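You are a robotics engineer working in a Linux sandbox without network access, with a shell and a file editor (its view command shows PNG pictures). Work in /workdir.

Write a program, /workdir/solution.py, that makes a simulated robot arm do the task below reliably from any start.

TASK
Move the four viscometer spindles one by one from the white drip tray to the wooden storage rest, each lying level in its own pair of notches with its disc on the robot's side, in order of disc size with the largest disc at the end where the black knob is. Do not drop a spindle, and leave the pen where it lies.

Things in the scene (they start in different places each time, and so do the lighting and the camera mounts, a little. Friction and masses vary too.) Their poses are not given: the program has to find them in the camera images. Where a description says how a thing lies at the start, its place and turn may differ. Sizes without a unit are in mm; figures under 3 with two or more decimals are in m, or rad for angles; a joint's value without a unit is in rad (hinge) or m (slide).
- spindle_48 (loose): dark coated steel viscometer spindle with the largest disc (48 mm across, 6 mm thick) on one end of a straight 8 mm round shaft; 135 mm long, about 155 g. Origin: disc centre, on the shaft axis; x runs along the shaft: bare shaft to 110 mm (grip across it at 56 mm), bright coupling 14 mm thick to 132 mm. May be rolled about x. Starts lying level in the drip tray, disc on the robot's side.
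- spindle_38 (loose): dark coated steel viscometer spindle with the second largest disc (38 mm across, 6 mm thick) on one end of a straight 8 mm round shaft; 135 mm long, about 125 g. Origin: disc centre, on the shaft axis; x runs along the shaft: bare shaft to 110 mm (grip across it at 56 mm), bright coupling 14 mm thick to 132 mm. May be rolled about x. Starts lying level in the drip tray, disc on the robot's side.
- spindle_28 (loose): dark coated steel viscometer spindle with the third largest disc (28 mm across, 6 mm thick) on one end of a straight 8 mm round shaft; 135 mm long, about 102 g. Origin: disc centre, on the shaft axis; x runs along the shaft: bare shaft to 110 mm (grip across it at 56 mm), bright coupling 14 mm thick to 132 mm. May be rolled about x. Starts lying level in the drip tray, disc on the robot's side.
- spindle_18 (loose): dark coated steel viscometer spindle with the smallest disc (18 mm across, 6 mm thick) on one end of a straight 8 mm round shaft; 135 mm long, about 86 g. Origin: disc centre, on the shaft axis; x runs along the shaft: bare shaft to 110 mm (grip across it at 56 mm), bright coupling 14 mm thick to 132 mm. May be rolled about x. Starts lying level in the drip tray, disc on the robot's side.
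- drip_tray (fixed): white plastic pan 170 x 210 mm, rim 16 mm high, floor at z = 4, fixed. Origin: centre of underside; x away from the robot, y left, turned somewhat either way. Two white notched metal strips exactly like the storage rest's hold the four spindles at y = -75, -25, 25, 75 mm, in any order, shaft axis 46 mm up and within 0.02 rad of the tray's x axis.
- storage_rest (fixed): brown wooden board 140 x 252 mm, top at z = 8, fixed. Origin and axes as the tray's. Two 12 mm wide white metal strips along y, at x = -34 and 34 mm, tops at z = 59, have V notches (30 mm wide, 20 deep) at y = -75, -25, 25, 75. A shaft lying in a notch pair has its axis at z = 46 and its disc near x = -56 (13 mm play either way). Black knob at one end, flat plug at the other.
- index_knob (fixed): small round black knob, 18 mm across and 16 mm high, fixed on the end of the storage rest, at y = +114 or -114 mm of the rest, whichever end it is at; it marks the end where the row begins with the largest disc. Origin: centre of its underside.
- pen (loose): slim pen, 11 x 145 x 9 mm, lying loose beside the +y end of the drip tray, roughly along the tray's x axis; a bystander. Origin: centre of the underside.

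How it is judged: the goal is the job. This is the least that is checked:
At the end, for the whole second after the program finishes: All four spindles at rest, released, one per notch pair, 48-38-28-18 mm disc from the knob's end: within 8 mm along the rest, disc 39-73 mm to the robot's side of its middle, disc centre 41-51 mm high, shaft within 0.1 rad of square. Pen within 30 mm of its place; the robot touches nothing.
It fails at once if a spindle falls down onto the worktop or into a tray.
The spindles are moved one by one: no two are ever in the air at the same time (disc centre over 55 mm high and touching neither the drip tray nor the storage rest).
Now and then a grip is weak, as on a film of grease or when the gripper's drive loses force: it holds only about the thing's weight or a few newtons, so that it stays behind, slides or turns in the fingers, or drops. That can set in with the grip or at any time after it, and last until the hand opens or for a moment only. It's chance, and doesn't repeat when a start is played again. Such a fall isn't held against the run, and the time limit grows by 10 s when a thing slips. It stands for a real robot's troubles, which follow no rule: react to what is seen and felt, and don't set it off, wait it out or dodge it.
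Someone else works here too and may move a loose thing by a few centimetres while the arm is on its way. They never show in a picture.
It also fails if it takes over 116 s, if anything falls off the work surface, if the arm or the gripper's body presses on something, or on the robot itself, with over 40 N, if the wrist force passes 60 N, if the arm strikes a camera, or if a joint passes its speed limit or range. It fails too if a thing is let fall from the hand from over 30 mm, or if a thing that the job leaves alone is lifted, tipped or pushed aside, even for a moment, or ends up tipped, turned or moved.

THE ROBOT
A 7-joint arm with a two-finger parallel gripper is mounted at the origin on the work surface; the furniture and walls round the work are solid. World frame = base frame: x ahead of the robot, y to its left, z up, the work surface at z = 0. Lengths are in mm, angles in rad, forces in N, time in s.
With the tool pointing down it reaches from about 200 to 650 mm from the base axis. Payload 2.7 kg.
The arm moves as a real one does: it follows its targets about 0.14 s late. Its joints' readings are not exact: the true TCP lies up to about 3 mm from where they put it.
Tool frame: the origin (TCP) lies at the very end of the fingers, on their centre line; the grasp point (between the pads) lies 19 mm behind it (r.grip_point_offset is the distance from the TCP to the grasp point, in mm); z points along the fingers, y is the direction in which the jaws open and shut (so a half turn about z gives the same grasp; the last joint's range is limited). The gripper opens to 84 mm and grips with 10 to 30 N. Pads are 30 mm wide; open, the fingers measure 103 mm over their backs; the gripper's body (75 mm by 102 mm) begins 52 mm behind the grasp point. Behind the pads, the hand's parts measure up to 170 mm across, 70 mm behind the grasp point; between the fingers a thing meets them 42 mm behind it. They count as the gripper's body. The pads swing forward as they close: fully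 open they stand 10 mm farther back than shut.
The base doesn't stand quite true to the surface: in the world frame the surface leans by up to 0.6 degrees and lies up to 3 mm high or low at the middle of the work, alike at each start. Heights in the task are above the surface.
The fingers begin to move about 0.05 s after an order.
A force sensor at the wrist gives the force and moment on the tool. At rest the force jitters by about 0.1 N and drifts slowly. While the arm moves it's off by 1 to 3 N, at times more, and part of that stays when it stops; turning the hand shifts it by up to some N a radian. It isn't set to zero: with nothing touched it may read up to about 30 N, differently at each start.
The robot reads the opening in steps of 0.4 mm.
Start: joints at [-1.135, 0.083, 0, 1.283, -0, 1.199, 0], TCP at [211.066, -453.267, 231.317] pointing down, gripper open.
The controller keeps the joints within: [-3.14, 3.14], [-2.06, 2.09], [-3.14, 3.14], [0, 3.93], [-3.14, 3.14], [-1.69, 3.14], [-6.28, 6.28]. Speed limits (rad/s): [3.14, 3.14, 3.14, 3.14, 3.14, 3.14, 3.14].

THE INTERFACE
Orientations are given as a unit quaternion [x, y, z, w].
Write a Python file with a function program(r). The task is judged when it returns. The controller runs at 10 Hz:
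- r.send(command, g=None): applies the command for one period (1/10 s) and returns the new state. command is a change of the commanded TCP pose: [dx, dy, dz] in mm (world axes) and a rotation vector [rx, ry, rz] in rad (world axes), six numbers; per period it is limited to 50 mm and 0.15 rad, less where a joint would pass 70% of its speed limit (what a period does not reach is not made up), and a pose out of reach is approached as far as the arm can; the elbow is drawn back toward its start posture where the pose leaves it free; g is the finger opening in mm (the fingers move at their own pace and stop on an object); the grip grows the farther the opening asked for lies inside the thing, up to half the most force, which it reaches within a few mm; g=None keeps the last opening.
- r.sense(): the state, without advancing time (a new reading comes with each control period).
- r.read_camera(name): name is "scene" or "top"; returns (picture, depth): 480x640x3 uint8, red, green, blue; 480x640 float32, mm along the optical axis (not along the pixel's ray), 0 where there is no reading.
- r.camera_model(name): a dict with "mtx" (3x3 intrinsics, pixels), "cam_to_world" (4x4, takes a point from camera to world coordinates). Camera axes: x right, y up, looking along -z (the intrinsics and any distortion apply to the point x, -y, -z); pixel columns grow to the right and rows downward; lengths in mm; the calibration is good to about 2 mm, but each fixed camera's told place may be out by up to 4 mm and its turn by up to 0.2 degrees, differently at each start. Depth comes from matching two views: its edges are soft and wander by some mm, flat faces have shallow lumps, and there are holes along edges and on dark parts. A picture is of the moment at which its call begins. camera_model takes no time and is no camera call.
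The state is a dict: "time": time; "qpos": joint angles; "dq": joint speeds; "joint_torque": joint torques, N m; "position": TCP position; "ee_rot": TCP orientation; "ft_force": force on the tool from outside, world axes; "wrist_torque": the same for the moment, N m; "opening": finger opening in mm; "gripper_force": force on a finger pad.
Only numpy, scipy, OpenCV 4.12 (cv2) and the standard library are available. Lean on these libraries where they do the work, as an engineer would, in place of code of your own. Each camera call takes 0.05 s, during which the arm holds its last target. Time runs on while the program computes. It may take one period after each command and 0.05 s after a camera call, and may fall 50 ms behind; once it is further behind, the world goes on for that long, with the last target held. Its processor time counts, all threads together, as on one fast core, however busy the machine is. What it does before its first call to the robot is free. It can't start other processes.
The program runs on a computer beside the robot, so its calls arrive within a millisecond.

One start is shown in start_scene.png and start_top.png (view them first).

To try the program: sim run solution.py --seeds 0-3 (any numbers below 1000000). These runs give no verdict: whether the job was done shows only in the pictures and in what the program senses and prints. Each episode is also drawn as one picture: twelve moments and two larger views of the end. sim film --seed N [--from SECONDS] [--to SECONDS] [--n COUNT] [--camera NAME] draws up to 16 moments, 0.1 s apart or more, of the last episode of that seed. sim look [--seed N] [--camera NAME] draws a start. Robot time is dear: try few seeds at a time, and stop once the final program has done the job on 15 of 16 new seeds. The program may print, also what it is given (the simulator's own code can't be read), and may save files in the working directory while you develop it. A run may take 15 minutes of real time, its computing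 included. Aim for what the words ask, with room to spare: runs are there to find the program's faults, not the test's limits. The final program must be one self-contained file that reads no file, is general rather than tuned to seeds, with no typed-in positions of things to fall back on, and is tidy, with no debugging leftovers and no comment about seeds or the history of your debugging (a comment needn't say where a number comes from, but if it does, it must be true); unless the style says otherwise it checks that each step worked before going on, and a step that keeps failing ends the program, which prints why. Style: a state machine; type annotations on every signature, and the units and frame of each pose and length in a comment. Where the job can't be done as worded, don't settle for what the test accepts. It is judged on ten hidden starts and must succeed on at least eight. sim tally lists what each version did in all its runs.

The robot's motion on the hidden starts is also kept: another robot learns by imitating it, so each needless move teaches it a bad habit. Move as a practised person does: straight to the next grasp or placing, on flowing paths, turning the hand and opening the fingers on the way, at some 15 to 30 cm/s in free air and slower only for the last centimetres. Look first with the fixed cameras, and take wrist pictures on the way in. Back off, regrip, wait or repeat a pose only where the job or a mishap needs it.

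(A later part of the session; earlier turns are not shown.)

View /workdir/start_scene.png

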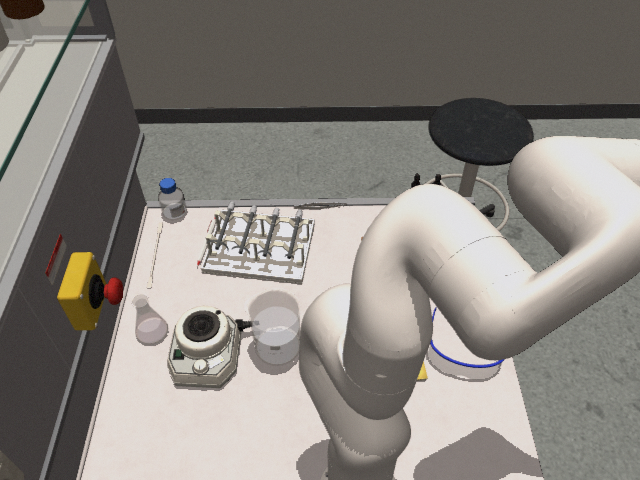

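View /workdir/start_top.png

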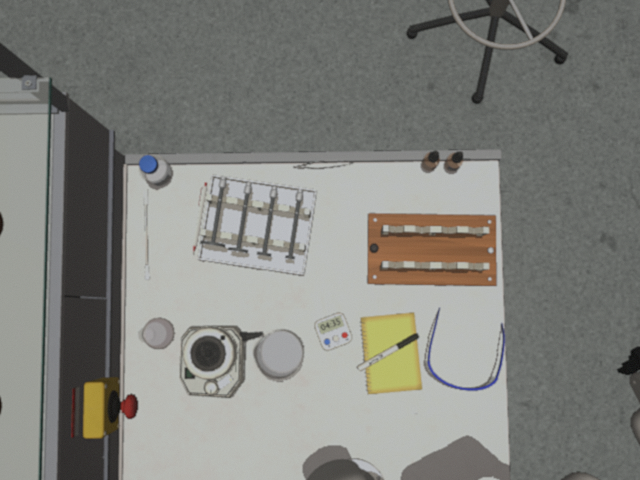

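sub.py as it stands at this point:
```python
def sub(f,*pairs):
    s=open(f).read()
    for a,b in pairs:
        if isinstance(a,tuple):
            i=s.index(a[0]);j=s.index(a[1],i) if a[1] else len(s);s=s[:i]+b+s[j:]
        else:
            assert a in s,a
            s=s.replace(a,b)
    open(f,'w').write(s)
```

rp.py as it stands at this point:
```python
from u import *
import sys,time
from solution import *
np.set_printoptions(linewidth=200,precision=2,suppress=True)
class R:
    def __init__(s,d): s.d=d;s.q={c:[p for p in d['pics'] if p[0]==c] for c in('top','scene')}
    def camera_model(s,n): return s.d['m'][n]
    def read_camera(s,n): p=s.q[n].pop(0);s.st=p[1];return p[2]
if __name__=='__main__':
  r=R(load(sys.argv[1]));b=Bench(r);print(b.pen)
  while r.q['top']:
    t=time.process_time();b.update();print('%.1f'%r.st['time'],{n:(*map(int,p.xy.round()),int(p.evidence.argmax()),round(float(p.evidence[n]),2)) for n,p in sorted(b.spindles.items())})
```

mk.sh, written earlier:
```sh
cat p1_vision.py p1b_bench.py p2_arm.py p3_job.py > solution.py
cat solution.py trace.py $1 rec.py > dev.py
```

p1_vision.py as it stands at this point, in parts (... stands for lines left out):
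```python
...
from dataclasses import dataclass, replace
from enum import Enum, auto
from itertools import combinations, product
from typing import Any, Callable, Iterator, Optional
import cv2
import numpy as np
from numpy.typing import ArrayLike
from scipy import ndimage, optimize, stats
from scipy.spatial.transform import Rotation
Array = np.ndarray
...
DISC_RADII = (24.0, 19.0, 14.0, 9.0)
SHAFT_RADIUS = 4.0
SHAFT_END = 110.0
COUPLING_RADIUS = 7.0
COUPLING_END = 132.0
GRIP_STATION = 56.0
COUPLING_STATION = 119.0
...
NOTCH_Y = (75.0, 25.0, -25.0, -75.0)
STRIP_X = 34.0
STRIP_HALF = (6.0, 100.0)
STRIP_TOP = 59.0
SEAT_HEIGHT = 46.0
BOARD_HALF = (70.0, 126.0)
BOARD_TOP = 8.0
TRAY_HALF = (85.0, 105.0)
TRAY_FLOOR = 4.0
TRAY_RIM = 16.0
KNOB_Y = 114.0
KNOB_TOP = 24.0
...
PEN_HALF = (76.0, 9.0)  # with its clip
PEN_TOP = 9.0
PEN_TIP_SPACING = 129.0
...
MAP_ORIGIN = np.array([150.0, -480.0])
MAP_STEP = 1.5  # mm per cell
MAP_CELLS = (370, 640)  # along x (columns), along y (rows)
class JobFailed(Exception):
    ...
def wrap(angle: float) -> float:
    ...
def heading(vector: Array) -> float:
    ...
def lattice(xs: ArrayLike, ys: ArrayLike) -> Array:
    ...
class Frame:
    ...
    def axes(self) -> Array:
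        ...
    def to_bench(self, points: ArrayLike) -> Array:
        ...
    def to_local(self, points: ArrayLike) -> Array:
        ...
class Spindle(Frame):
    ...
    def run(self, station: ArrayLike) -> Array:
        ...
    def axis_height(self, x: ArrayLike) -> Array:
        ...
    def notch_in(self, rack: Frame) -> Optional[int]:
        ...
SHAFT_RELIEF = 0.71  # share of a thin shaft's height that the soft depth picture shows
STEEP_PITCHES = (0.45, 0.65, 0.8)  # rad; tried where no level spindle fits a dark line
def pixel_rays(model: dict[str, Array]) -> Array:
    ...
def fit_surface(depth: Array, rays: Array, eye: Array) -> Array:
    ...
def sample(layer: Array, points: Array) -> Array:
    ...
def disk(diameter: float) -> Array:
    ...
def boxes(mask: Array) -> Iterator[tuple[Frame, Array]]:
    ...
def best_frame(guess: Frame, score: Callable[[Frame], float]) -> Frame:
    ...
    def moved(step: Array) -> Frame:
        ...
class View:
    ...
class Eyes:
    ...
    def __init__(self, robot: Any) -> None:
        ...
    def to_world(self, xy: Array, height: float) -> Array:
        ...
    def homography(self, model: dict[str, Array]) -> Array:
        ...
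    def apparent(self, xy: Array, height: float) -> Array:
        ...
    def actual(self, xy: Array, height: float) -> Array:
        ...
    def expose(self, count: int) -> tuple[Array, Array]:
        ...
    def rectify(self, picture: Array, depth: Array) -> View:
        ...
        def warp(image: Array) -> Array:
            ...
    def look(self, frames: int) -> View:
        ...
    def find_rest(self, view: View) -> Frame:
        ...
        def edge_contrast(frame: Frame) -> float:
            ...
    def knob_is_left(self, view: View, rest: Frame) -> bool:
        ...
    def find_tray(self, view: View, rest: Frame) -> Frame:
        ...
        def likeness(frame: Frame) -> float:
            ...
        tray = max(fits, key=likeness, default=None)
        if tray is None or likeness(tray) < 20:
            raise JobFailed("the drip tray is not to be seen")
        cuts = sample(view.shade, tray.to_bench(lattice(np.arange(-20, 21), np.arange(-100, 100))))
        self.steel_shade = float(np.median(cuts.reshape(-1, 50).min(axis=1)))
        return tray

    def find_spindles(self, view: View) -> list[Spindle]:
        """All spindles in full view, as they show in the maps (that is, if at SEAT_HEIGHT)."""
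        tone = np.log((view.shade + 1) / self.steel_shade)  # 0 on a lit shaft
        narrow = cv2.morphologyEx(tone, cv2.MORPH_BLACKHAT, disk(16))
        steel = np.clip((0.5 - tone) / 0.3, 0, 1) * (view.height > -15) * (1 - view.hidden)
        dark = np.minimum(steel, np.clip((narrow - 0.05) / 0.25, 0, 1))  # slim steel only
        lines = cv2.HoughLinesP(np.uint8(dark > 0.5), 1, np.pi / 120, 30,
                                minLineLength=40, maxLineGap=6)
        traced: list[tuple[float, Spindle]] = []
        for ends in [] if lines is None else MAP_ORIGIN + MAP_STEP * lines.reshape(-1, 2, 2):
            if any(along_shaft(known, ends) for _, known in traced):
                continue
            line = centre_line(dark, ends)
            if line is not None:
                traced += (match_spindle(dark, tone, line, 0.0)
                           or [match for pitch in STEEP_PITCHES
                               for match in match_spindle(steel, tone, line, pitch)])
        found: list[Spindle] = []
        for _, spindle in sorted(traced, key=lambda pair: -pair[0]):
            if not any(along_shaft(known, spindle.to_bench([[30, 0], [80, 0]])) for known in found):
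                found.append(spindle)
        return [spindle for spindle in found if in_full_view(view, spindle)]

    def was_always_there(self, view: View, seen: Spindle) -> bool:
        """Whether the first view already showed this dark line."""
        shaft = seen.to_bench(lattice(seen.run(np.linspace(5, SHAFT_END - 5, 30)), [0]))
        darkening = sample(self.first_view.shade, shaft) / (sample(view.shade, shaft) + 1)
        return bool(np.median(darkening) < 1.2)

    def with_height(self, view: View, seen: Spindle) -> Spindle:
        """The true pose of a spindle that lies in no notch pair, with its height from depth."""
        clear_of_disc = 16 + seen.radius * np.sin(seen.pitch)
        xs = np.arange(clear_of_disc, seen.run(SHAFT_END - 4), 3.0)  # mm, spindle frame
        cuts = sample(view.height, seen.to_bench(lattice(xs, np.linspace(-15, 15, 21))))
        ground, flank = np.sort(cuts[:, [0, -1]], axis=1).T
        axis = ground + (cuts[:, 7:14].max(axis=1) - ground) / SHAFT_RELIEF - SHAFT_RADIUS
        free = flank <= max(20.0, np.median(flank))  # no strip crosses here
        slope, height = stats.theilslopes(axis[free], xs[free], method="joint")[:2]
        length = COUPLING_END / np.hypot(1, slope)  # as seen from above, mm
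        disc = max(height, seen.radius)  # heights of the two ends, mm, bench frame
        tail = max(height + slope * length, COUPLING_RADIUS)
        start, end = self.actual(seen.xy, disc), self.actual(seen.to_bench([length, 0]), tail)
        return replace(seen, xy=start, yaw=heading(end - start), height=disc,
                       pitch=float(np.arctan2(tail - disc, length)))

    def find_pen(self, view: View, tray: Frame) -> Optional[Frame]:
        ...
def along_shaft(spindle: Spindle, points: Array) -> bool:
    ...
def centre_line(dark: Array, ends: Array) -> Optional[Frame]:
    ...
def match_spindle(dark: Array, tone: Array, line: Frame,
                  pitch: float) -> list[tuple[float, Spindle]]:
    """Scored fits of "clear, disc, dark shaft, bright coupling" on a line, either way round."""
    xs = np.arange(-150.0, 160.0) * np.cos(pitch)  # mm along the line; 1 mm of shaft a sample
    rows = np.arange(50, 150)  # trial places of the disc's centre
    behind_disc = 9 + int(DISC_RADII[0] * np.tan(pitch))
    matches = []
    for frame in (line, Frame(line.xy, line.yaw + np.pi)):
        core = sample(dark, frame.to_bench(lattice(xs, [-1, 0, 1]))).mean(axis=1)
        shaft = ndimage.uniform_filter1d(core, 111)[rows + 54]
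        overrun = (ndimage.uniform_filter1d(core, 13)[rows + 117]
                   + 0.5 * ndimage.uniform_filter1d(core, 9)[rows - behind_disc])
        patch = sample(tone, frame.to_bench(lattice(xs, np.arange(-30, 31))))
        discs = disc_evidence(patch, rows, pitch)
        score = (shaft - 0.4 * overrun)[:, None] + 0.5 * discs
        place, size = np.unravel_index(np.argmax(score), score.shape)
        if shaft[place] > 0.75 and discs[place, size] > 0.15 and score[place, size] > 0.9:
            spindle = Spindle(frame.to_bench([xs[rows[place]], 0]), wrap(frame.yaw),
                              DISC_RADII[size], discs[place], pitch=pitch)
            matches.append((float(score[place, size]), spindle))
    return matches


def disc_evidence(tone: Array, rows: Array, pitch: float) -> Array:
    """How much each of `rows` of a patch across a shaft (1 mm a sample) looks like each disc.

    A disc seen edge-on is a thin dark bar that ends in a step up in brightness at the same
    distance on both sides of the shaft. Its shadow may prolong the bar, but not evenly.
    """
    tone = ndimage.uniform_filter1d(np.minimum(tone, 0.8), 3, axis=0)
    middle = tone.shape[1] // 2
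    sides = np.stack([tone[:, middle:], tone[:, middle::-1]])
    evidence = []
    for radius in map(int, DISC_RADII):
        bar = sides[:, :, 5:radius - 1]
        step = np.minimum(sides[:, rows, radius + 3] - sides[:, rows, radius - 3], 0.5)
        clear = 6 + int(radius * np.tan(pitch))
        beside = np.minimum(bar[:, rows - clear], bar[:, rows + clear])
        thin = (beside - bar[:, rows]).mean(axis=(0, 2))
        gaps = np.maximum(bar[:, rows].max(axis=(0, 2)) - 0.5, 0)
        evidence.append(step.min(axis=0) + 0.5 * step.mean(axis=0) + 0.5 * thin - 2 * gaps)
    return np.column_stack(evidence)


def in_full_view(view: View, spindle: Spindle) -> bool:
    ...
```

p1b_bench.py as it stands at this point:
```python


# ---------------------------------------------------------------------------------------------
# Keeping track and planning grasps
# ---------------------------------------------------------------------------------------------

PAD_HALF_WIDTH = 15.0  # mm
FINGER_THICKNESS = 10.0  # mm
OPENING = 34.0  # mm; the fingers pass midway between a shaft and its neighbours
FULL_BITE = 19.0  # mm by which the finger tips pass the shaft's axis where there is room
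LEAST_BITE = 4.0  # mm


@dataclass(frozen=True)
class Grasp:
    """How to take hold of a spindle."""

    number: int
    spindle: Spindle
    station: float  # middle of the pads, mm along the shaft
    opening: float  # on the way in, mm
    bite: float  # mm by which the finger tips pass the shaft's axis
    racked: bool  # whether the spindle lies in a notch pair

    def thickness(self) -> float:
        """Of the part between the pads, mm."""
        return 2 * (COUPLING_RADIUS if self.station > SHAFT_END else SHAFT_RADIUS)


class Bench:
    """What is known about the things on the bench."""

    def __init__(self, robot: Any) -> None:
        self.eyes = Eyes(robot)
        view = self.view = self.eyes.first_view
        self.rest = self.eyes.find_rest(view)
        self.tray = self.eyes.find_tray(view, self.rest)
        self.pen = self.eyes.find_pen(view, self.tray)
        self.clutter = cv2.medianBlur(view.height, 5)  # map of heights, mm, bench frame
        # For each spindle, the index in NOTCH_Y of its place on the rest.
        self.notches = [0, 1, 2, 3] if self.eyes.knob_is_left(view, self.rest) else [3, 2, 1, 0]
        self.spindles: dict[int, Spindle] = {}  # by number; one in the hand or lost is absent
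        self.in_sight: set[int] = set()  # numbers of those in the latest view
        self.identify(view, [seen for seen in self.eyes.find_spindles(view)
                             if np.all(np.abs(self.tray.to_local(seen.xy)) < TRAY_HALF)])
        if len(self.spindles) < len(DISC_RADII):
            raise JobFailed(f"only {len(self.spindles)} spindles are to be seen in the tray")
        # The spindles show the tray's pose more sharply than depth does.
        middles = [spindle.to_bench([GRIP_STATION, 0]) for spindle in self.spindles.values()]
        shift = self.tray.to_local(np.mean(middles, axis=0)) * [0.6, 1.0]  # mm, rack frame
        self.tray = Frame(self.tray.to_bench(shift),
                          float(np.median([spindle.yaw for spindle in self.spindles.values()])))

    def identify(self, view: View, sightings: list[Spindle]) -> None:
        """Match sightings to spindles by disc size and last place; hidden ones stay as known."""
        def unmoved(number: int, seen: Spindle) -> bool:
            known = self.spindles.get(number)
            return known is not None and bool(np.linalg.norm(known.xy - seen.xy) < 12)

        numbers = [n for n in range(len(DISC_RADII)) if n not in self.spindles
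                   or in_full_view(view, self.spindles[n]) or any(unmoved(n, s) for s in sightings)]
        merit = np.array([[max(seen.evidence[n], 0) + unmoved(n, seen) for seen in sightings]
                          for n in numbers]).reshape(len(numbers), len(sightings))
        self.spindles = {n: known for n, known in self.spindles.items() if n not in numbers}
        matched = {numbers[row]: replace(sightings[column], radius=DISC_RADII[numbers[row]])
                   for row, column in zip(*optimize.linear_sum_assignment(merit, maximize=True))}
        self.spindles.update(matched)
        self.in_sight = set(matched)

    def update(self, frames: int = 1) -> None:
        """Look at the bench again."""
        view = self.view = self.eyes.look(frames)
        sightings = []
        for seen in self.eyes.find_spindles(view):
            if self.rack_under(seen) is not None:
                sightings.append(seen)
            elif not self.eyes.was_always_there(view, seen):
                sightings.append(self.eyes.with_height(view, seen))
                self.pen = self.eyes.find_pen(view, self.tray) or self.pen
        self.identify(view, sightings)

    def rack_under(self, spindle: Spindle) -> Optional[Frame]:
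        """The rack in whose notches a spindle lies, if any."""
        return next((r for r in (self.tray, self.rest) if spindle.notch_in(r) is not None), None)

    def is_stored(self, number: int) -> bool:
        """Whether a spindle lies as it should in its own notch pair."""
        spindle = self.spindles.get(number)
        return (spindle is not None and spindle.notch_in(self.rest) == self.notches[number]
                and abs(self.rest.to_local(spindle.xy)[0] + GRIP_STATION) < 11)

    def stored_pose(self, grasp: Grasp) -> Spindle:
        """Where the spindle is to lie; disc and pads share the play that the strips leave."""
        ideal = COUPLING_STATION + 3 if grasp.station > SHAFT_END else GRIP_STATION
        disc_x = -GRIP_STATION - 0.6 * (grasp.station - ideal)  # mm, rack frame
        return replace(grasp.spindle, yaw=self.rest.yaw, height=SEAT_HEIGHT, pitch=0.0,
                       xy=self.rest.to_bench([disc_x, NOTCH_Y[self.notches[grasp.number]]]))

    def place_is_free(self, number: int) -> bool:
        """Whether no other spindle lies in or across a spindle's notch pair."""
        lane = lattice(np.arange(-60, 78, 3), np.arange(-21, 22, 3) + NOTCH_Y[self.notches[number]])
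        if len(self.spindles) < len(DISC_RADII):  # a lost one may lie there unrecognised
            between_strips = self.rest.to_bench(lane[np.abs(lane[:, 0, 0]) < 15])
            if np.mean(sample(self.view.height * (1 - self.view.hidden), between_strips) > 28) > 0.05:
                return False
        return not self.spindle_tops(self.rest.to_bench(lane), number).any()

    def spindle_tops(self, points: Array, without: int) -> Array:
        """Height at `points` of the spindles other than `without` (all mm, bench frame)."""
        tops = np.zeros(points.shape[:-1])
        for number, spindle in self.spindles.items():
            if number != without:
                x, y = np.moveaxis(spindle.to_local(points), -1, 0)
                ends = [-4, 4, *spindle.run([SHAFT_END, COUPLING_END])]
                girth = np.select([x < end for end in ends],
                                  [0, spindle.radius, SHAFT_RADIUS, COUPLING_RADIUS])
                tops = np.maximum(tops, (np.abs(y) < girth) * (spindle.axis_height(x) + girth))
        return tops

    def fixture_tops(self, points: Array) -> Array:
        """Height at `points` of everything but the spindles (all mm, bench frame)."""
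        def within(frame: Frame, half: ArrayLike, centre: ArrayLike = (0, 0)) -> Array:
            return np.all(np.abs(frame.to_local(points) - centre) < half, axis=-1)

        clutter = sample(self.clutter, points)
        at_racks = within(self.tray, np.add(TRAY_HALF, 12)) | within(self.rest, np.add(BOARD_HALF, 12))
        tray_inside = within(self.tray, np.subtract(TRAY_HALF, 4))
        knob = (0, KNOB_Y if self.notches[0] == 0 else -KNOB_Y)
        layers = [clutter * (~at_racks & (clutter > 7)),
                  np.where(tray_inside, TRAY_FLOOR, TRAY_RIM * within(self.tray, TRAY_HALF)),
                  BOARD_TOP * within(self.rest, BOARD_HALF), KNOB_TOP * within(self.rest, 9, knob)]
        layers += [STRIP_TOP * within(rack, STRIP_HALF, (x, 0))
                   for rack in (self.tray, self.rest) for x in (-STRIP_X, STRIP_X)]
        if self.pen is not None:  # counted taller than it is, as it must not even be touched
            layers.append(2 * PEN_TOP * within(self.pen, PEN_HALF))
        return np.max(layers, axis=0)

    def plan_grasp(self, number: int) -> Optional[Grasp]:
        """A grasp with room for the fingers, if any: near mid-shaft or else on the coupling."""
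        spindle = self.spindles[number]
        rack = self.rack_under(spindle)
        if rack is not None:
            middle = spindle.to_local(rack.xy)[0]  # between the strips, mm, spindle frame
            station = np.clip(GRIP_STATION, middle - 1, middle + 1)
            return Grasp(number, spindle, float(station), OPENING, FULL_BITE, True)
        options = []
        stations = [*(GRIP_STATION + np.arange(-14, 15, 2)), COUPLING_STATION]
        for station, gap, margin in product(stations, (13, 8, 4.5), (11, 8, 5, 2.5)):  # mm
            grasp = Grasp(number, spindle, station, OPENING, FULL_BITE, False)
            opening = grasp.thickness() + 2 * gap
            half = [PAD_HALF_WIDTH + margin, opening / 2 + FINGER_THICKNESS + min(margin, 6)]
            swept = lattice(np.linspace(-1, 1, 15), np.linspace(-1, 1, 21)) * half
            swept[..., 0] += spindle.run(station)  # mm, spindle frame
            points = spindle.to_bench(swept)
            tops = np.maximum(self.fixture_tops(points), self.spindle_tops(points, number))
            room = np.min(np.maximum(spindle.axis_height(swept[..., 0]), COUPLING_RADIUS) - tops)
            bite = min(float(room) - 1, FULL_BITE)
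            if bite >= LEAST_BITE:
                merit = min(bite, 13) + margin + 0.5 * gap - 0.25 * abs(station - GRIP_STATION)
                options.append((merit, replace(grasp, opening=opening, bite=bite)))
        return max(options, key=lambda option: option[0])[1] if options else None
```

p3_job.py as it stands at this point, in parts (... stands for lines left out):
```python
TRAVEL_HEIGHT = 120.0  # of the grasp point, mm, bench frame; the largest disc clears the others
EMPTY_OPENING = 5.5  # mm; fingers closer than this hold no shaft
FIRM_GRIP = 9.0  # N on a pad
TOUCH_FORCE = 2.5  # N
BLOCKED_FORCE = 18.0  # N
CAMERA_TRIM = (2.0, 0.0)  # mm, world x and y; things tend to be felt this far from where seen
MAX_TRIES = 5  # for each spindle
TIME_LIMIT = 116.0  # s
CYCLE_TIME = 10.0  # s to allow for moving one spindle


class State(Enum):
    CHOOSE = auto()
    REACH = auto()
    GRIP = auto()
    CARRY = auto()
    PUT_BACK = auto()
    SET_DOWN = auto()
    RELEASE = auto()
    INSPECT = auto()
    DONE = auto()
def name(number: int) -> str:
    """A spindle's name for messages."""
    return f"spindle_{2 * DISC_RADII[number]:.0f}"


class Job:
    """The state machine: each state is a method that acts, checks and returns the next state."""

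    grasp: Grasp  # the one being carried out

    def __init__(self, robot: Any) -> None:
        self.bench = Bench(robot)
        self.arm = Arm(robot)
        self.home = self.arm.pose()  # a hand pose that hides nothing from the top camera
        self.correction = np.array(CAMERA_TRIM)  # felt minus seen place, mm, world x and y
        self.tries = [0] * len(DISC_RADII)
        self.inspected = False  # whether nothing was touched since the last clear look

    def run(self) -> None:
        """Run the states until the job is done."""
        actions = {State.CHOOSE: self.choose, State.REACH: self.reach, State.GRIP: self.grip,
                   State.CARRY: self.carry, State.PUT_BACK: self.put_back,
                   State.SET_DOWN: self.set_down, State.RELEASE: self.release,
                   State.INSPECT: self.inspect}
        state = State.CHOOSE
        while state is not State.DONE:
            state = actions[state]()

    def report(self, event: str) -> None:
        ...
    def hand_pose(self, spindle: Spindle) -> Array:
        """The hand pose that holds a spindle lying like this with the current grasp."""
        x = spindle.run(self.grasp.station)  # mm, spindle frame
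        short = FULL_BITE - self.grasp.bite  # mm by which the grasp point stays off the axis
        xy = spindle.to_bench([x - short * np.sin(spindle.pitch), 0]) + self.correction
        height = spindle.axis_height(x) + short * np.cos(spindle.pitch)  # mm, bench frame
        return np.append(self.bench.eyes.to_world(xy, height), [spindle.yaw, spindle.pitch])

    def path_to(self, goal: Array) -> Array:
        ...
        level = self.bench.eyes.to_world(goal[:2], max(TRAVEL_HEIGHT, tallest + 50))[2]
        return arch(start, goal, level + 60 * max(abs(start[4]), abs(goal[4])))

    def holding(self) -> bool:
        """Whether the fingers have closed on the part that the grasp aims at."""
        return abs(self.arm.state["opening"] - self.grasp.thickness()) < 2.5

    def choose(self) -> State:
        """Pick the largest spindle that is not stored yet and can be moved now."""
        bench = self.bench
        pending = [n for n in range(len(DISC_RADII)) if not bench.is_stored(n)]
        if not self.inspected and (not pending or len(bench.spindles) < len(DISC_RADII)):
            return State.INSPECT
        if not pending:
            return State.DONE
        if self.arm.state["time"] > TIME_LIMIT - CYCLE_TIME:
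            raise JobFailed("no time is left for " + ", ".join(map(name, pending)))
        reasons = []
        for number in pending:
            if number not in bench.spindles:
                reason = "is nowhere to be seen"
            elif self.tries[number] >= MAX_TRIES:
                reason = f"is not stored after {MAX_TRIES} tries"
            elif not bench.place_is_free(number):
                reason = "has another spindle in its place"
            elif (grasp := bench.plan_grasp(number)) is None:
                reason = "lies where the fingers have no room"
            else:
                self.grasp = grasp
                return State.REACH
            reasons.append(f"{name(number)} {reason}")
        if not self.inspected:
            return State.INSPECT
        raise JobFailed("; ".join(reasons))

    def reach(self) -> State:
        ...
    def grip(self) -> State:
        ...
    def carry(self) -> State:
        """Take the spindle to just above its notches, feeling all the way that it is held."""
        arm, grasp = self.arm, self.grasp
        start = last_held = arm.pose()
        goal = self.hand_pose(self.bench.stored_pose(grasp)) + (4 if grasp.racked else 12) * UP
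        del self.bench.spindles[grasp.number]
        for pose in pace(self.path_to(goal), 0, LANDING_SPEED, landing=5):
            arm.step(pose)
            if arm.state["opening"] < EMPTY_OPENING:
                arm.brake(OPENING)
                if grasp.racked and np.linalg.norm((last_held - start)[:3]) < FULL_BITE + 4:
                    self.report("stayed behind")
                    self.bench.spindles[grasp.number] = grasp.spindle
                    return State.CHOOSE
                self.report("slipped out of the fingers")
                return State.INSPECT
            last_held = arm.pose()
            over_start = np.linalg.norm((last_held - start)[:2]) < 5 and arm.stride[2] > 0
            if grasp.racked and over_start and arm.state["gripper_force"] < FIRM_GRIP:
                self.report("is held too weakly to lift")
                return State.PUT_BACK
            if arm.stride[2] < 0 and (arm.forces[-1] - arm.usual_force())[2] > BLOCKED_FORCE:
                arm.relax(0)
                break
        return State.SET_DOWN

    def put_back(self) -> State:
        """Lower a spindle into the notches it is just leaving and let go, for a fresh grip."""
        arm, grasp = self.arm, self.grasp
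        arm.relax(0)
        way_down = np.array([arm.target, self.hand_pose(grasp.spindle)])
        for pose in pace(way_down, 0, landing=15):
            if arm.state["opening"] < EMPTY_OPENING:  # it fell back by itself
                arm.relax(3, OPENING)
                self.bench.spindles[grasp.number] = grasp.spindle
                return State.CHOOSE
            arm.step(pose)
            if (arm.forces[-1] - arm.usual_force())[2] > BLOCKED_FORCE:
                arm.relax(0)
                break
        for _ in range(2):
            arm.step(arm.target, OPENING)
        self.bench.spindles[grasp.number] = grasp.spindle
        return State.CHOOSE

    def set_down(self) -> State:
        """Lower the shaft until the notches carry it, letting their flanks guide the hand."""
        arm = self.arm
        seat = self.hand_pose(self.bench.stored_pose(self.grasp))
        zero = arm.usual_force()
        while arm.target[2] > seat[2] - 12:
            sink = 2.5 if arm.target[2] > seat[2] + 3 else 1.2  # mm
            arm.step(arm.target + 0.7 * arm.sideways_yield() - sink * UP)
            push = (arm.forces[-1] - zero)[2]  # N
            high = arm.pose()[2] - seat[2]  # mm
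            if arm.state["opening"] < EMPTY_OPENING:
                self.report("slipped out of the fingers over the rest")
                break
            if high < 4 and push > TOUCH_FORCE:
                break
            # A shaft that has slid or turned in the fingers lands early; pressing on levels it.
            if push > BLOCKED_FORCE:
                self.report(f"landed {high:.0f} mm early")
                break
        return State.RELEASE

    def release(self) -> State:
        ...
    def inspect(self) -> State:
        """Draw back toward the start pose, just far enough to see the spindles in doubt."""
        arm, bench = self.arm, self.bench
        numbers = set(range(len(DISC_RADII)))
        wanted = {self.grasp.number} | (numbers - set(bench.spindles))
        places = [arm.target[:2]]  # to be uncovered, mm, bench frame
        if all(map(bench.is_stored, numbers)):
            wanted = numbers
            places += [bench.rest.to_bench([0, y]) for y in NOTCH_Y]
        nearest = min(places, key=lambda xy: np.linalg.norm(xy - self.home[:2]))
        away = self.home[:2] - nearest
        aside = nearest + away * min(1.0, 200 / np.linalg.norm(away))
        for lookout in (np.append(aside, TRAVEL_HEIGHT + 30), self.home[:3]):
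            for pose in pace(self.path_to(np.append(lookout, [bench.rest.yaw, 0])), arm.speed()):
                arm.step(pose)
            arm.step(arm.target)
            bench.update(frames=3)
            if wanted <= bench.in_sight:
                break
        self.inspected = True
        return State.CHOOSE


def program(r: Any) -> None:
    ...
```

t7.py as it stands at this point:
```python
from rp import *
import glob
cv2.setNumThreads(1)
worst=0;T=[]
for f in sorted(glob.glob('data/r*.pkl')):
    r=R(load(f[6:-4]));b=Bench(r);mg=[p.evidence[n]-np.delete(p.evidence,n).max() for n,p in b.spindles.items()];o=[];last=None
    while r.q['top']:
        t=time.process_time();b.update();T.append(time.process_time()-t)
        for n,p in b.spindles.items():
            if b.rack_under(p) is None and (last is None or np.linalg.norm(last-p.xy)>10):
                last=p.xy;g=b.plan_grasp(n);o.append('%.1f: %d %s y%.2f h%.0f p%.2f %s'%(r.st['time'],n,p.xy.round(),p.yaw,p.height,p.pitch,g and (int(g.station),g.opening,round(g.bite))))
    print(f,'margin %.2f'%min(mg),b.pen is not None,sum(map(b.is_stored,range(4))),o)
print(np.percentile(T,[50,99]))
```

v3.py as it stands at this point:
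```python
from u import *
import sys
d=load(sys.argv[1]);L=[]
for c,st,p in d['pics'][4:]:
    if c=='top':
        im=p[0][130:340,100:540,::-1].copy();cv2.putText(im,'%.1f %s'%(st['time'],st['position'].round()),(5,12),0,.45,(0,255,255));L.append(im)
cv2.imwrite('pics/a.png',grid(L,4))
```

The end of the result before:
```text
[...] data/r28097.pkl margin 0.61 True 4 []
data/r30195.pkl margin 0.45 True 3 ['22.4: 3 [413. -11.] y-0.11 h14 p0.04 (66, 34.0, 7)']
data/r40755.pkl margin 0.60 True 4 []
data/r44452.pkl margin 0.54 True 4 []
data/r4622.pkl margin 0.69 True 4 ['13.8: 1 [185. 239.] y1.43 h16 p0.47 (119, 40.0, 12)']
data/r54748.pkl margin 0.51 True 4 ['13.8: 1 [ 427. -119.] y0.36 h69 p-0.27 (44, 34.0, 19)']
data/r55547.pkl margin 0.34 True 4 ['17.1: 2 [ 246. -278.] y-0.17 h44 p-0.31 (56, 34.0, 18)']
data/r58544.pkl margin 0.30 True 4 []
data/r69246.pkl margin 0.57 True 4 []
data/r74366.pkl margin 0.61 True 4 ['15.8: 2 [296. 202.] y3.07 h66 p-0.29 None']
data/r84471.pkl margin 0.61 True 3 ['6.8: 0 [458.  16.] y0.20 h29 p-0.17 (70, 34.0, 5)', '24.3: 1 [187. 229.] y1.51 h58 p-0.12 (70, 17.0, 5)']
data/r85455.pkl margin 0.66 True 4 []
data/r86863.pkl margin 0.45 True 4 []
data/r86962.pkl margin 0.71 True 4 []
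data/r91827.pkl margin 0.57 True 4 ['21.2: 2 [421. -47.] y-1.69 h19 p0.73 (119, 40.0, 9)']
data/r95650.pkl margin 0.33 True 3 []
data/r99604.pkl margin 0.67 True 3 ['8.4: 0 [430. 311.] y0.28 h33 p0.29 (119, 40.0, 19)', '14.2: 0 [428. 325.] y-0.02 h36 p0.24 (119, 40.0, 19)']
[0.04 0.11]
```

```bash
cd /workdir; python3 - <<'E'
from sub import sub
sub('p1_vision.py',
(("    def was_always_there","    def with_height"),'''    def is_new(self, view: View, seen: Spindle) -> bool:
        """Whether a dark line is a ridge that the first view lacks, and so no shadow or clutter."""
        cuts = seen.to_bench(lattice(seen.run(np.linspace(5, COUPLING_END, 40)), [-3, 0, 3]))
        growth = sample(view.height, cuts) - sample(self.first_view.height, cuts)  # mm
        return bool(np.median(growth.mean(axis=1)) > 2.5)

'''),
("def find_spindles(self, view: View)","def find_spindles(self, view: View, steep: bool = False)"),
("[match for pitch in STEEP_PITCHES\n","[match for pitch in STEEP_PITCHES if steep\n"))
sub('p1b_bench.py',
('''    def update(self, frames: int = 1) -> None:
        """Look at the bench again."""''','''    def update(self, thorough: bool = False) -> None:
        """Look at the bench again; a thorough look also finds steeply leaning spindles."""'''),
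("look(frames)","look(3 if thorough else 1)"),
("in self.eyes.find_spindles(view):","in self.eyes.find_spindles(view, steep=thorough):"),
("elif not self.eyes.was_always_there(view, seen):","elif self.in_tray(seen) or self.eyes.is_new(view, seen):"),
('''[seen for seen in self.eyes.find_spindles(view)
                             if np.all(np.abs(self.tray.to_local(seen.xy)) < TRAY_HALF)]''',"list(filter(self.in_tray, self.eyes.find_spindles(view)))"),
("    def rack_under(",'''    def in_tray(self, seen: Spindle) -> bool:
        """Whether a dark line of the latest view lies in the tray and stands above its floor."""
        shaft = seen.to_bench(lattice(seen.run(np.linspace(5, SHAFT_END, 21)), [0]))
        return bool(np.all(np.abs(self.tray.to_local(shaft.mean(axis=0))) < TRAY_HALF)
                    and np.median(sample(self.view.height, shaft)) > TRAY_RIM)

    def rack_under('''),
("\n    def thickness(",'''
    def skew(self) -> float:
        """Pitch of the shaft in the fingers, rad: what is too steep for the hand to follow."""
        return self.spindle.pitch - float(np.clip(self.spindle.pitch, -MAX_TILT, MAX_TILT))

    def thickness('''),
("LEAST_BITE = 4.0  # mm\n","LEAST_BITE = 4.0  # mm\nMAX_TILT = 0.45  # of the hand, rad\n"),
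("            opening = grasp.thickness() + 2 * gap\n","            if grasp.skew() and station < SHAFT_END:\n                continue  # tilted fingers would not fit between the rest's strips\n            opening = grasp.thickness() + 2 * gap\n"),
("min(float(room) - 1, FULL_BITE)","min(float(room) - 1, 13.0 if grasp.skew() else FULL_BITE)"))
sub('p3_job.py',("update(frames=3)","update(thorough=True)"),
("        short = FULL_BITE","        pitch = spindle.pitch - self.grasp.skew()\n        short = FULL_BITE"),
("np.sin(spindle.pitch)","np.sin(pitch)"),("np.cos(spindle.pitch)","np.cos(pitch)"),("[spindle.yaw, spindle.pitch]","[spindle.yaw, pitch]"))
sub('t7.py',("b.update();","q=r.q['top'];b.update(len(q)>2 and q[2][1]['time']-q[0][1]['time']<.2);"))
E
sh mk.sh; OPENBLAS_NUM_THREADS=1 python3 t7.py | grep -v '4 \[\]$'; cat > t8.py <<'E'
from rp import *
L=[]
for n in('12442','58544','10917'):
    r=R(load(n));b=Bench(r)
    for s in b.eyes.find_spindles(b.view): print(n,b.tray.to_local(s.xy),s.evidence,s.pitch)
    L.append(cv2.resize(sample(b.view.colour,b.tray.to_bench(lattice(np.arange(90,-90,-1),np.arange(110,-110,-1))))[...,::-1].astype('u1'),None,fx=3,fy=3))
cv2.imwrite('pics/a.png',np.hstack(L))
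r=R(load('95650'));b=Bench(r);r.q['top']=r.q['top'][-3:];v=b.eyes.look(3)
for s in b.eyes.find_spindles(v,True): print(s.xy,s.evidence,s.pitch,b.eyes.is_new(v,s))
E
python3 t8.py
```

View /workdir/pics/a.png

```text
data/r26553.pkl margin 0.72 True 4 ['9.0: 0 [470. 135.] y-3.06 h31 p0.89 (119, 40.0, 13)', '34.0: 0 [448. 128.] y-2.75 h33 p-0.20 (56, 34.0, 11)']
data/r30195.pkl margin 0.45 True 3 ['22.4: 3 [413. -11.] y-0.12 h14 p0.04 (66, 34.0, 7)']
data/r54748.pkl margin 0.51 True 4 ['13.9: 1 [ 427. -120.] y0.36 h65 p-0.22 (44, 34.0, 19)']
data/r84471.pkl margin 0.61 True 3 ['6.8: 0 [459.  16.] y0.20 h28 p-0.16 (68, 34.0, 5)']
data/r95650.pkl margin 0.33 True 3 []
data/r99604.pkl margin 0.67 True 3 ['8.4: 0 [430. 311.] y0.28 h33 p0.29 (119, 40.0, 19)', '14.2: 0 [428. 325.] y-0.02 h36 p0.24 (119, 40.0, 19)']
[0.03 0.1 ]
12442 [-59.1   75.37] [-0.43  1.    0.25  0.12] 0.0
12442 [-54.5  -25.07] [-0.55 -0.53 -0.49  0.89] 0.0
12442 [-53.58  25.1 ] [-0.48 -0.43  0.64  0.57] 0.0
12442 [-56.96 -75.46] [0.04 0.59 0.28 0.18] 0.0
58544 [-58.18 -24.62] [-0.43 -0.35  1.08  0.54] 0.0
58544 [-54.07  74.55] [-0.37  0.99  0.7   0.28] 0.0
58544 [-57.78  25.13] [-0.55 -0.53 -0.49  0.95] 0.0
58544 [-53.34 -75.03] [1.06 0.25 0.26 0.16] 0.0
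10917 [-55.8   24.55] [-0.66 -0.25  0.99 -0.05] 0.0
10917 [-52.78 -24.88] [-0.37  0.94  0.17 -0.06] 0.0
10917 [-60.02 -74.63] [-0.58 -0.26 -1.08  0.89] 0.0
10917 [-59.31  74.75] [ 0.93  0.59  0.08 -0.27] 0.0
[472.8  215.75] [-1.09  1.14  0.41  0.14] 0.0 True
[464.4  167.35] [-0.41 -0.33  1.14  0.36] 0.0 True
[480.67 265.5 ] [1.14 0.44 0.26 0.13] 0.0 True
[466.26 -13.07] [-0.07  0.28  0.18  0.93] 0.0 True
```

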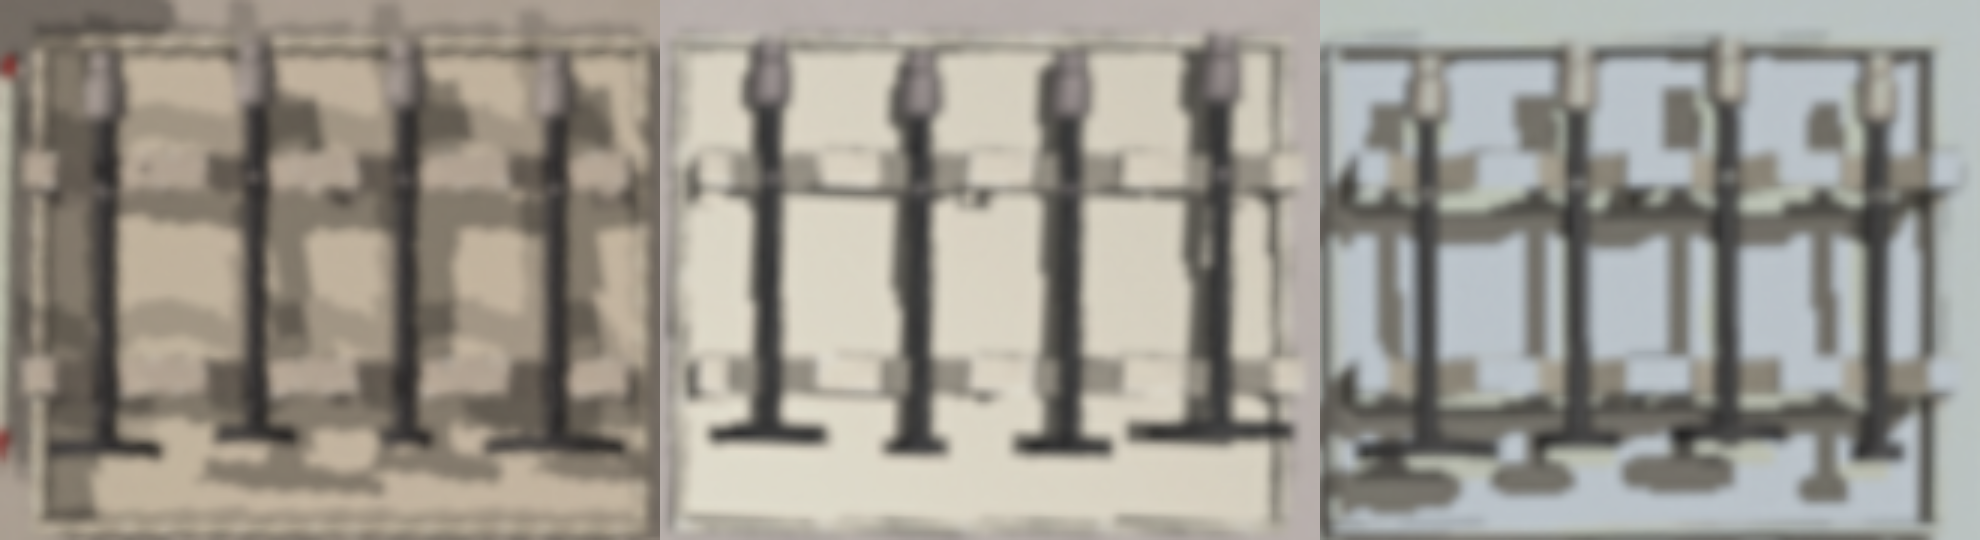

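```bash
cd /workdir; cat > t9.py <<'E'
from rp import *
import glob,itertools
P=[]
class R0:
    def __init__(s,d): s.d=d;s.i=0
    def camera_model(s,n): return s.d[n+'_m']
    def read_camera(s,n): s.i+=1; return s.d[n][s.i%len(s.d[n])]
def add(f,b):
    tone=np.log((b.view.shade+1)/b.eyes.steel_shade)
    P.append((f,[sample(tone,b.spindles[n].to_bench(lattice(np.arange(-20,21),np.arange(-30,31)))) for n in range(4)]))
for f in sorted(glob.glob('data/r*.pkl'))+['data/c0.pkl','data/c1.pkl']:
    r=R(load(f[6:-4])) if 'r' in f else R0(pickle.load(open(f,'rb')));b=Bench(r);add(f,b)
    if 'r' in f:
        r.q['top']=r.q['top'][-3:];b.spindles={};b.update(True)
        if all(map(b.is_stored,range(4))): add(f+'end',b)
def ev(tone,cap,flt,gapl,d,sc,rel):
    rows=np.arange(18,23)
    tone=flt(np.minimum(tone,cap),3,axis=0);sides=np.stack([tone[:,30:],tone[:,30::-1]]);E=[]
    for R_ in(24,19,14,9):
        bar=sides[:,:,5:R_-1]
        step=np.minimum(sides[:,rows,R_+d]-sides[:,rows,R_-d],sc)
        thin=(np.minimum(bar[:,rows-6],bar[:,rows+6])-bar[:,rows]).mean((0,2))
        gaps=np.maximum(bar[:,rows].max((0,2))-gapl,0)
        E.append((step.min(0)+.5*step.mean(0)+rel*thin-2*gaps).max())
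    return np.array(E)
res=[]
for prm in itertools.product((.8,1.,1.3),(ndimage.uniform_filter1d,ndimage.minimum_filter1d),(.5,.65),(2,3),(.5,.7),(.5,)):
    ms=[];gs=[];lo=[]
    for f,T in P:
        M=np.array([ev(t,*prm) for t in T]);ms.append(min(M[n,n]-np.delete(M[n],n).max() for n in range(4)));lo.append(np.diag(M).min())
        gs.append(min(np.trace(M)-M[range(4),p].sum() for p in list(itertools.permutations(range(4)))[1:]))
    res.append((min(ms),np.percentile(ms,20),min(gs),min(lo),P[np.argmin(ms)][0],prm[0],prm[1].__name__,*prm[2:]))
for r in sorted(res)[::-1][:14]: print(np.array(r[:4]),r[4:])
print(len(P));t=[T for f,T in P if '12442' in f][0][0];print(t[18:23,::2])
E
python3 t9.py
```

```text
[0.34 0.7  1.33 0.7 ] ('data/r55547.pkl', 1.3, 'minimum_filter1d', 0.5, 2, 0.7, 0.5)
[0.34 0.69 1.08 0.7 ] ('data/r55547.pkl', 1.3, 'minimum_filter1d', 0.65, 2, 0.7, 0.5)
[0.33 0.56 1.27 0.7 ] ('data/r55547.pkl', 1.3, 'minimum_filter1d', 0.5, 2, 0.5, 0.5)
[0.33 0.53 1.02 0.7 ] ('data/r55547.pkl', 1.3, 'minimum_filter1d', 0.65, 2, 0.5, 0.5)
[0.3  0.7  1.34 0.7 ] ('data/r55547.pkl', 1.0, 'minimum_filter1d', 0.5, 2, 0.7, 0.5)
[0.3  0.69 1.08 0.7 ] ('data/r55547.pkl', 1.0, 'minimum_filter1d', 0.65, 2, 0.7, 0.5)
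[0.29 0.56 1.28 0.7 ] ('data/r55547.pkl', 1.0, 'minimum_filter1d', 0.5, 2, 0.5, 0.5)
[0.29 0.53 1.02 0.7 ] ('data/r55547.pkl', 1.0, 'minimum_filter1d', 0.65, 2, 0.5, 0.5)
[0.26 0.64 1.02 0.66] ('data/r55547.pkl', 1.3, 'uniform_filter1d', 0.65, 2, 0.7, 0.5)
[0.26 0.5  0.98 0.66] ('data/r55547.pkl', 1.3, 'uniform_filter1d', 0.65, 2, 0.5, 0.5)
[0.25 0.51 1.42 0.75] ('data/r55547.pkl', 1.3, 'uniform_filter1d', 0.5, 3, 0.7, 0.5)
[0.25 0.51 1.12 0.75] ('data/r55547.pkl', 1.3, 'uniform_filter1d', 0.65, 3, 0.7, 0.5)
[0.25 0.62 0.99 0.66] ('data/r55547.pkl', 1.0, 'uniform_filter1d', 0.65, 2, 0.7, 0.5)
[0.25 0.5  0.96 0.66] ('data/r55547.pkl', 1.0, 'uniform_filter1d', 0.65, 2, 0.5, 0.5)
42
[[ 0.9   1.05  1.02  0.9   0.56  0.1   0.06  0.06  0.07  0.04  0.06  0.11  0.18  0.27  0.33  0.41  0.49  0.5   0.53  0.58  0.63  0.61  0.57  0.54  0.53  0.51  0.54  0.81  1.11  1.23  1.24]
 [ 0.93  1.12  1.09  0.96  0.64  0.15 -0.02 -0.02 -0.02 -0.06 -0.11 -0.08  0.02  0.11  0.17  0.23  0.28  0.3   0.36  0.4   0.45  0.45  0.42  0.36  0.35  0.39  0.52  0.83  1.13  1.26  1.28]
 [ 0.95  1.17  1.14  1.01  0.78  0.44  0.32  0.22  0.06 -0.01 -0.06 -0.04  0.02  0.05  0.06  0.1   0.15  0.26  0.36  0.37  0.36  0.37  0.4   0.39  0.42  0.47  0.59  0.89  1.16  1.27  1.28]
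 [ 0.94  1.18  1.17  1.07  0.92  0.71  0.61  0.51  0.33  0.21  0.12  0.07  0.11  0.1   0.04  0.02  0.08  0.27  0.43  0.45  0.41  0.43  0.48  0.52  0.55  0.63  0.77  1.    1.19  1.27  1.27]
 [ 0.94  1.16  1.17  1.1   1.03  0.92  0.86  0.77  0.56  0.44  0.35  0.26  0.26  0.18  0.04 -0.02  0.1   0.36  0.54  0.55  0.49  0.54  0.65  0.71  0.73  0.8   0.92  1.1   1.22  1.26  1.25]]
```

```bash
cd /workdir; python3 - <<'E'
from sub import sub
sub('p1_vision.py',
("ndimage.uniform_filter1d(np.minimum(tone, 0.8), 3, axis=0)","ndimage.minimum_filter1d(np.minimum(tone, 1.1), 3, axis=0)"),
("radius + 3] - sides[:, rows, radius - 3], 0.5)","radius + 2] - sides[:, rows, radius - 2], 0.6)"),
("max(axis=(0, 2)) - 0.5, 0)","max(axis=(0, 2)) - 0.55, 0)"),
("            spindle = Spindle(frame","            evidence = ndimage.maximum_filter1d(discs, 5, axis=0)[place]\n            spindle = Spindle(frame"),
("discs[place], pitch","evidence, pitch"))
sub('p1b_bench.py',("max(seen.evidence[n], 0) + unmoved(n, seen)","seen.evidence[n] + 0.5 * unmoved(n, seen)"))
sub('p3_job.py',
("    CHOOSE = auto()","    SURVEY = auto()\n    CHOOSE = auto()"),
("    grasp: Grasp  # the one","    bench: Bench\n    grasp: Grasp  # the one"),
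("        self.bench = Bench(robot)\n",""),
(("        actions = {","        while state"),'''        actions = {State.SURVEY: self.survey, State.CHOOSE: self.choose, State.REACH: self.reach,
                   State.GRIP: self.grip, State.CARRY: self.carry, State.PUT_BACK: self.put_back,
                   State.SET_DOWN: self.set_down, State.RELEASE: self.release,
                   State.INSPECT: self.inspect}
        state = State.SURVEY
'''),
("    def choose(",'''    def survey(self) -> State:
        """Find the racks, the knob and the four spindles before the arm hides anything."""
        for _ in range(MAX_TRIES):
            try:
                self.bench = Bench(self.arm.robot)
                return State.CHOOSE
            except JobFailed as failure:
                reason = failure
        raise reason

    def choose('''),
(("        arm.relax(0)\n        way_down","    def set_down"),'''        self.bench.spindles[grasp.number] = grasp.spindle
        arm.relax(0)
        way_down = np.array([arm.target, self.hand_pose(grasp.spindle)])
        for pose in pace(way_down, 0, landing=15):
            pressing = (arm.forces[-1] - arm.usual_force())[2] > BLOCKED_FORCE
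            if pressing or arm.state["opening"] < EMPTY_OPENING:  # it is back already
                arm.relax(1)
                break
            arm.step(pose)
        for _ in range(2):
            arm.step(arm.target, OPENING)
        return State.CHOOSE

'''))
E
sh mk.sh h_weak.py; cp dev.py dev_weak.py; sh mk.sh h_drop.py; cp dev.py dev_drop.py; OPENBLAS_NUM_THREADS=1 python3 t7.py | grep -v 'margin 0.[5-9].*4 \[\]$'; (sim run dev_drop.py --seeds 11-16; sim run dev_weak.py --seeds 32-32) | grep -v drawn
```

```text
data/r10917.pkl margin 0.70 True 4 ['22.1: 3 [538.  81.] y3.06 h40 p0.10 None']
data/r26553.pkl margin 0.90 True 4 ['9.0: 0 [471. 135.] y-3.06 h28 p0.90 (119, 40.0, 13)', '34.0: 0 [448. 128.] y-2.75 h33 p-0.20 (56, 34.0, 11)']
data/r30195.pkl margin 0.61 True 3 ['22.4: 3 [413. -11.] y-0.12 h14 p0.04 (66, 34.0, 7)']
data/r54748.pkl margin 0.91 True 4 ['13.9: 1 [ 426. -120.] y0.37 h64 p-0.21 (44, 34.0, 19)']
data/r55547.pkl margin 0.34 True 4 []
data/r84471.pkl margin 0.69 True 3 ['6.8: 0 [460.  16.] y0.20 h28 p-0.16 (70, 34.0, 4)']
data/r91827.pkl margin 0.47 True 4 []
data/r95650.pkl margin 0.38 True 3 []
data/r99604.pkl margin 0.81 True 3 ['8.4: 0 [430. 311.] y0.28 h33 p0.29 (119, 40.0, 19)', '14.2: 0 [428. 325.] y-0.02 h36 p0.24 (119, 40.0, 19)']
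[0.03 0.1 ]
seed 11: stopped at 21.70 s: the program stopped with an error, or used up its computing time (21.7 s)
  peaks (forces smoothed over 0.04 s; joint_speed as a share of its limit): {'wrist_N': 9.19, 'joint_speed': 0.22}
  printed:
    Traceback (most recent call last):
      File "/workdir/dev_drop.py", line 1052, in program
        try: _program(R)
             ~~~~~~~~^^^
      File "/workdir/dev_drop.py", line 1003, in program
        Job(r).run()
        ~~~~~~~~~~^^
      File "/workdir/dev_drop.py", line 1011, in _run2
        try: _run(s)
             ~~~~^^^
      File "/workdir/dev_drop.py", line 780, in run
        state = actions[state]()
      File "/workdir/dev_drop.py", line 837, in choose
        elif (grasp := bench.plan_grasp(number)) is None:
                       ~~~~~~~~~~~~~~~~^^^^^^^^
      File "/workdir/dev_drop.py", line 1019, in _pg2
        if g is None or not g.racked: print('  plan',n,p.xy.round(),'yaw %.2f h %.1f slope %.2f'%(p.yaw,p.height,p.slope),p.evidence.round(2),g and (float(g.station),g.opening,round(g.bite,1)))
                                                                                                                 ^^^^^^^
    AttributeError: 'Spindle' object has no attribute 'slope'
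    data/r30195.pkl
    20.4 s: spindle_18 slipped out of the fingers
    corr [2.5 3. ] pen [ 10. 115.] notch 3 end {0: (-55.8, -74.5, -0.0, 0), 1: (-56.0, -24.6, 0.0, 1), 2: (-55.6, 25.4, -0.0, 2), 3: (-68.0, 104.2, 0.0, 3)}
seed 12: stopped at 8.95 s: the program stopped with an error, or used up its computing time (8.95 s)
  peaks (forces smoothed over 0.04 s; joint_speed as a share of its limit): {'wrist_N': 9.59, 'joint_speed': 0.22}
  printed:
    Traceback (most recent call last):
      File "/workdir/dev_drop.py", line 1052, in program
        try: _program(R)
             ~~~~~~~~^^^
      File "/workdir/dev_drop.py", line 1003, in program
        Job(r).run()
        ~~~~~~~~~~^^
      File "/workdir/dev_drop.py", line 1011, in _run2
        try: _run(s)
             ~~~~^^^
      File "/workdir/dev_drop.py", line 780, in run
        state = actions[state]()
      File "/workdir/dev_drop.py", line 837, in choose
        elif (grasp := bench.plan_grasp(number)) is None:
                       ~~~~~~~~~~~~~~~~^^^^^^^^
      File "/workdir/dev_drop.py", line 1019, in _pg2
        if g is None or not g.racked: print('  plan',n,p.xy.round(),'yaw %.2f h %.1f slope %.2f'%(p.yaw,p.height,p.slope),p.evidence.round(2),g and (float(g.station),g.opening,round(g.bite,1)))
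                                                                                                                 ^^^^^^^
    AttributeError: 'Spindle' object has no attribute 'slope'
    data/r26553.pkl
    5.0 s: spindle_48 slipped out of the fingers
    corr [ 1.7 -2.9] pen [ -4. 116.] notch 0 end {0: (79.8, -188.7, -2.42, 0), 1: (-3.9, -432.8, 0.02, 1), 2: (-2.8, -332.8, 0.02, 2), 3: (-3.5, -282.3, 0.02, 3)}
seed 13: stopped at 21.70 s: the program stopped with an error, or used up its computing time (21.7 s)
  peaks (forces smoothed over 0.04 s; joint_speed as a share of its limit): {'wrist_N': 8.33, 'joint_speed': 0.22}
  printed:
    Traceback (most recent call last):
      File "/workdir/dev_drop.py", line 1052, in program
        try: _program(R)
             ~~~~~~~~^^^
      File "/workdir/dev_drop.py", line 1003, in program
        Job(r).run()
        ~~~~~~~~~~^^
      File "/workdir/dev_drop.py", line 1011, in _run2
        try: _run(s)
             ~~~~^^^
      File "/workdir/dev_drop.py", line 780, in run
        state = actions[state]()
      File "/workdir/dev_drop.py", line 837, in choose
        elif (grasp := bench.plan_grasp(number)) is None:
                       ~~~~~~~~~~~~~~~~^^^^^^^^
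      File "/workdir/dev_drop.py", line 1019, in _pg2
        if g is None or not g.racked: print('  plan',n,p.xy.round(),'yaw %.2f h %.1f slope %.2f'%(p.yaw,p.height,p.slope),p.evidence.round(2),g and (float(g.station),g.opening,round(g.bite,1)))
                                                                                                                 ^^^^^^^
    AttributeError: 'Spindle' object has no attribute 'slope'
    data/r95650.pkl
    20.2 s: spindle_18 slipped out of the fingers
    corr [ 1.9 -1.5] pen [  4. 115.] notch 0 end {0: (-54.6, 74.9, -0.01, 0), 1: (-54.4, 24.5, 0.01, 1), 2: (-55.8, -24.6, -0.0, 2), 3: (-54.1, -95.9, 0.05, 3)}
seed 14: ran (24.78 s, 0.28 s of it while the program computed)
  peaks (forces smoothed over 0.04 s; joint_speed as a share of its limit): {'wrist_N': 8.74, 'joint_speed': 0.21}
  printed:
    data/r63671.pkl
    8.8 s: spindle_38 is held too weakly to lift
    corr [ 2.6 -5. ] pen [  8. 116.] notch 0 end {0: (-55.7, 75.6, -0.0, 0), 1: (-54.2, 25.5, 0.0, 1), 2: (-56.3, -24.1, 0.0, 2), 3: (-55.7, -73.6, -0.0, 3)}
    All four spindles are seen lying in their notches on the storage rest.
seed 15: stopped at 17.80 s: the program stopped with an error, or used up its computing time (17.8 s)
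  peaks (forces smoothed over 0.04 s; joint_speed as a share of its limit): {'wrist_N': 8.49, 'joint_speed': 0.21}
  printed:
    Traceback (most recent call last):
      File "/workdir/dev_drop.py", line 1052, in program
        try: _program(R)
             ~~~~~~~~^^^
      File "/workdir/dev_drop.py", line 1003, in program
        Job(r).run()
        ~~~~~~~~~~^^
      File "/workdir/dev_drop.py", line 1011, in _run2
        try: _run(s)
             ~~~~^^^
      File "/workdir/dev_drop.py", line 780, in run
        state = actions[state]()
      File "/workdir/dev_drop.py", line 837, in choose
        elif (grasp := bench.plan_grasp(number)) is None:
                       ~~~~~~~~~~~~~~~~^^^^^^^^
      File "/workdir/dev_drop.py", line 1019, in _pg2
        if g is None or not g.racked: print('  plan',n,p.xy.round(),'yaw %.2f h %.1f slope %.2f'%(p.yaw,p.height,p.slope),p.evidence.round(2),g and (float(g.station),g.opening,round(g.bite,1)))
                                                                                                                 ^^^^^^^
    AttributeError: 'Spindle' object has no attribute 'slope'
    data/r82224.pkl
    16.4 s: spindle_28 slipped out of the fingers
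    corr [ 1.8 -1.6] pen [ -4. 115.] notch 3 end {0: (-55.4, -75.2, 0.0, 0), 1: (-54.2, -25.4, 0.0, 1), 2: (-5.9, 206.7, -0.59, 2), 3: (-58.4, 439.0, -0.1, 3)}
seed 16: stopped at 11.60 s: the program stopped with an error, or used up its computing time (11.6 s)
  peaks (forces smoothed over 0.04 s; joint_speed as a share of its limit): {'wrist_N': 8.8, 'joint_speed': 0.2}
  printed:
    Traceback (most recent call last):
      File "/workdir/dev_drop.py", line 1052, in program
        try: _program(R)
             ~~~~~~~~^^^
      File "/workdir/dev_drop.py", line 1003, in program
        Job(r).run()
        ~~~~~~~~~~^^
      File "/workdir/dev_drop.py", line 1011, in _run2
        try: _run(s)
             ~~~~^^^
      File "/workdir/dev_drop.py", line 780, in run
        state = actions[state]()
      File "/workdir/dev_drop.py", line 837, in choose
        elif (grasp := bench.plan_grasp(number)) is None:
                       ~~~~~~~~~~~~~~~~^^^^^^^^
      File "/workdir/dev_drop.py", line 1019, in _pg2
        if g is None or not g.racked: print('  plan',n,p.xy.round(),'yaw %.2f h %.1f slope %.2f'%(p.yaw,p.height,p.slope),p.evidence.round(2),g and (float(g.station),g.opening,round(g.bite,1)))
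                                                                                                                 ^^^^^^^
    AttributeError: 'Spindle' object has no attribute 'slope'
    data/r73136.pkl
    10.2 s: spindle_38 slipped out of the fingers
    corr [2.1 2.9] pen [  9. 116.] notch 0 end {0: (-54.2, 75.5, -0.0, 0), 1: (-41.7, -162.9, 0.13, 1), 2: (-96.1, -361.2, -0.15, 2), 3: (-78.5, -262.5, -0.15, 3)}
6 run
seed 32: ran (27.48 s, 0.38 s of it while the program computed)
  peaks (forces smoothed over 0.04 s; joint_speed as a share of its limit): {'wrist_N': 14.07, 'joint_speed': 0.2}
  printed:
    data/r99604.pkl
      loosen 0 7 3 7.81 4.1
    3.5 s: spindle_48 is held too weakly to lift
    4.7 s: spindle_48 is held too weakly to lift
      loosen 3 1 2 7.86 21.2
    21.3 s: spindle_18 is held too weakly to lift
    corr [ 1.6 -7.9] pen [ 13. 116.] notch 0 end {0: (-55.0, 75.2, -0.01, 0), 1: (-55.8, 25.0, 0.0, 1), 2: (-55.5, -24.5, -0.0, 2), 3: (-56.4, -74.6, -0.0, 3)}
    All four spindles are seen lying in their notches on the storage rest.
1 run
```

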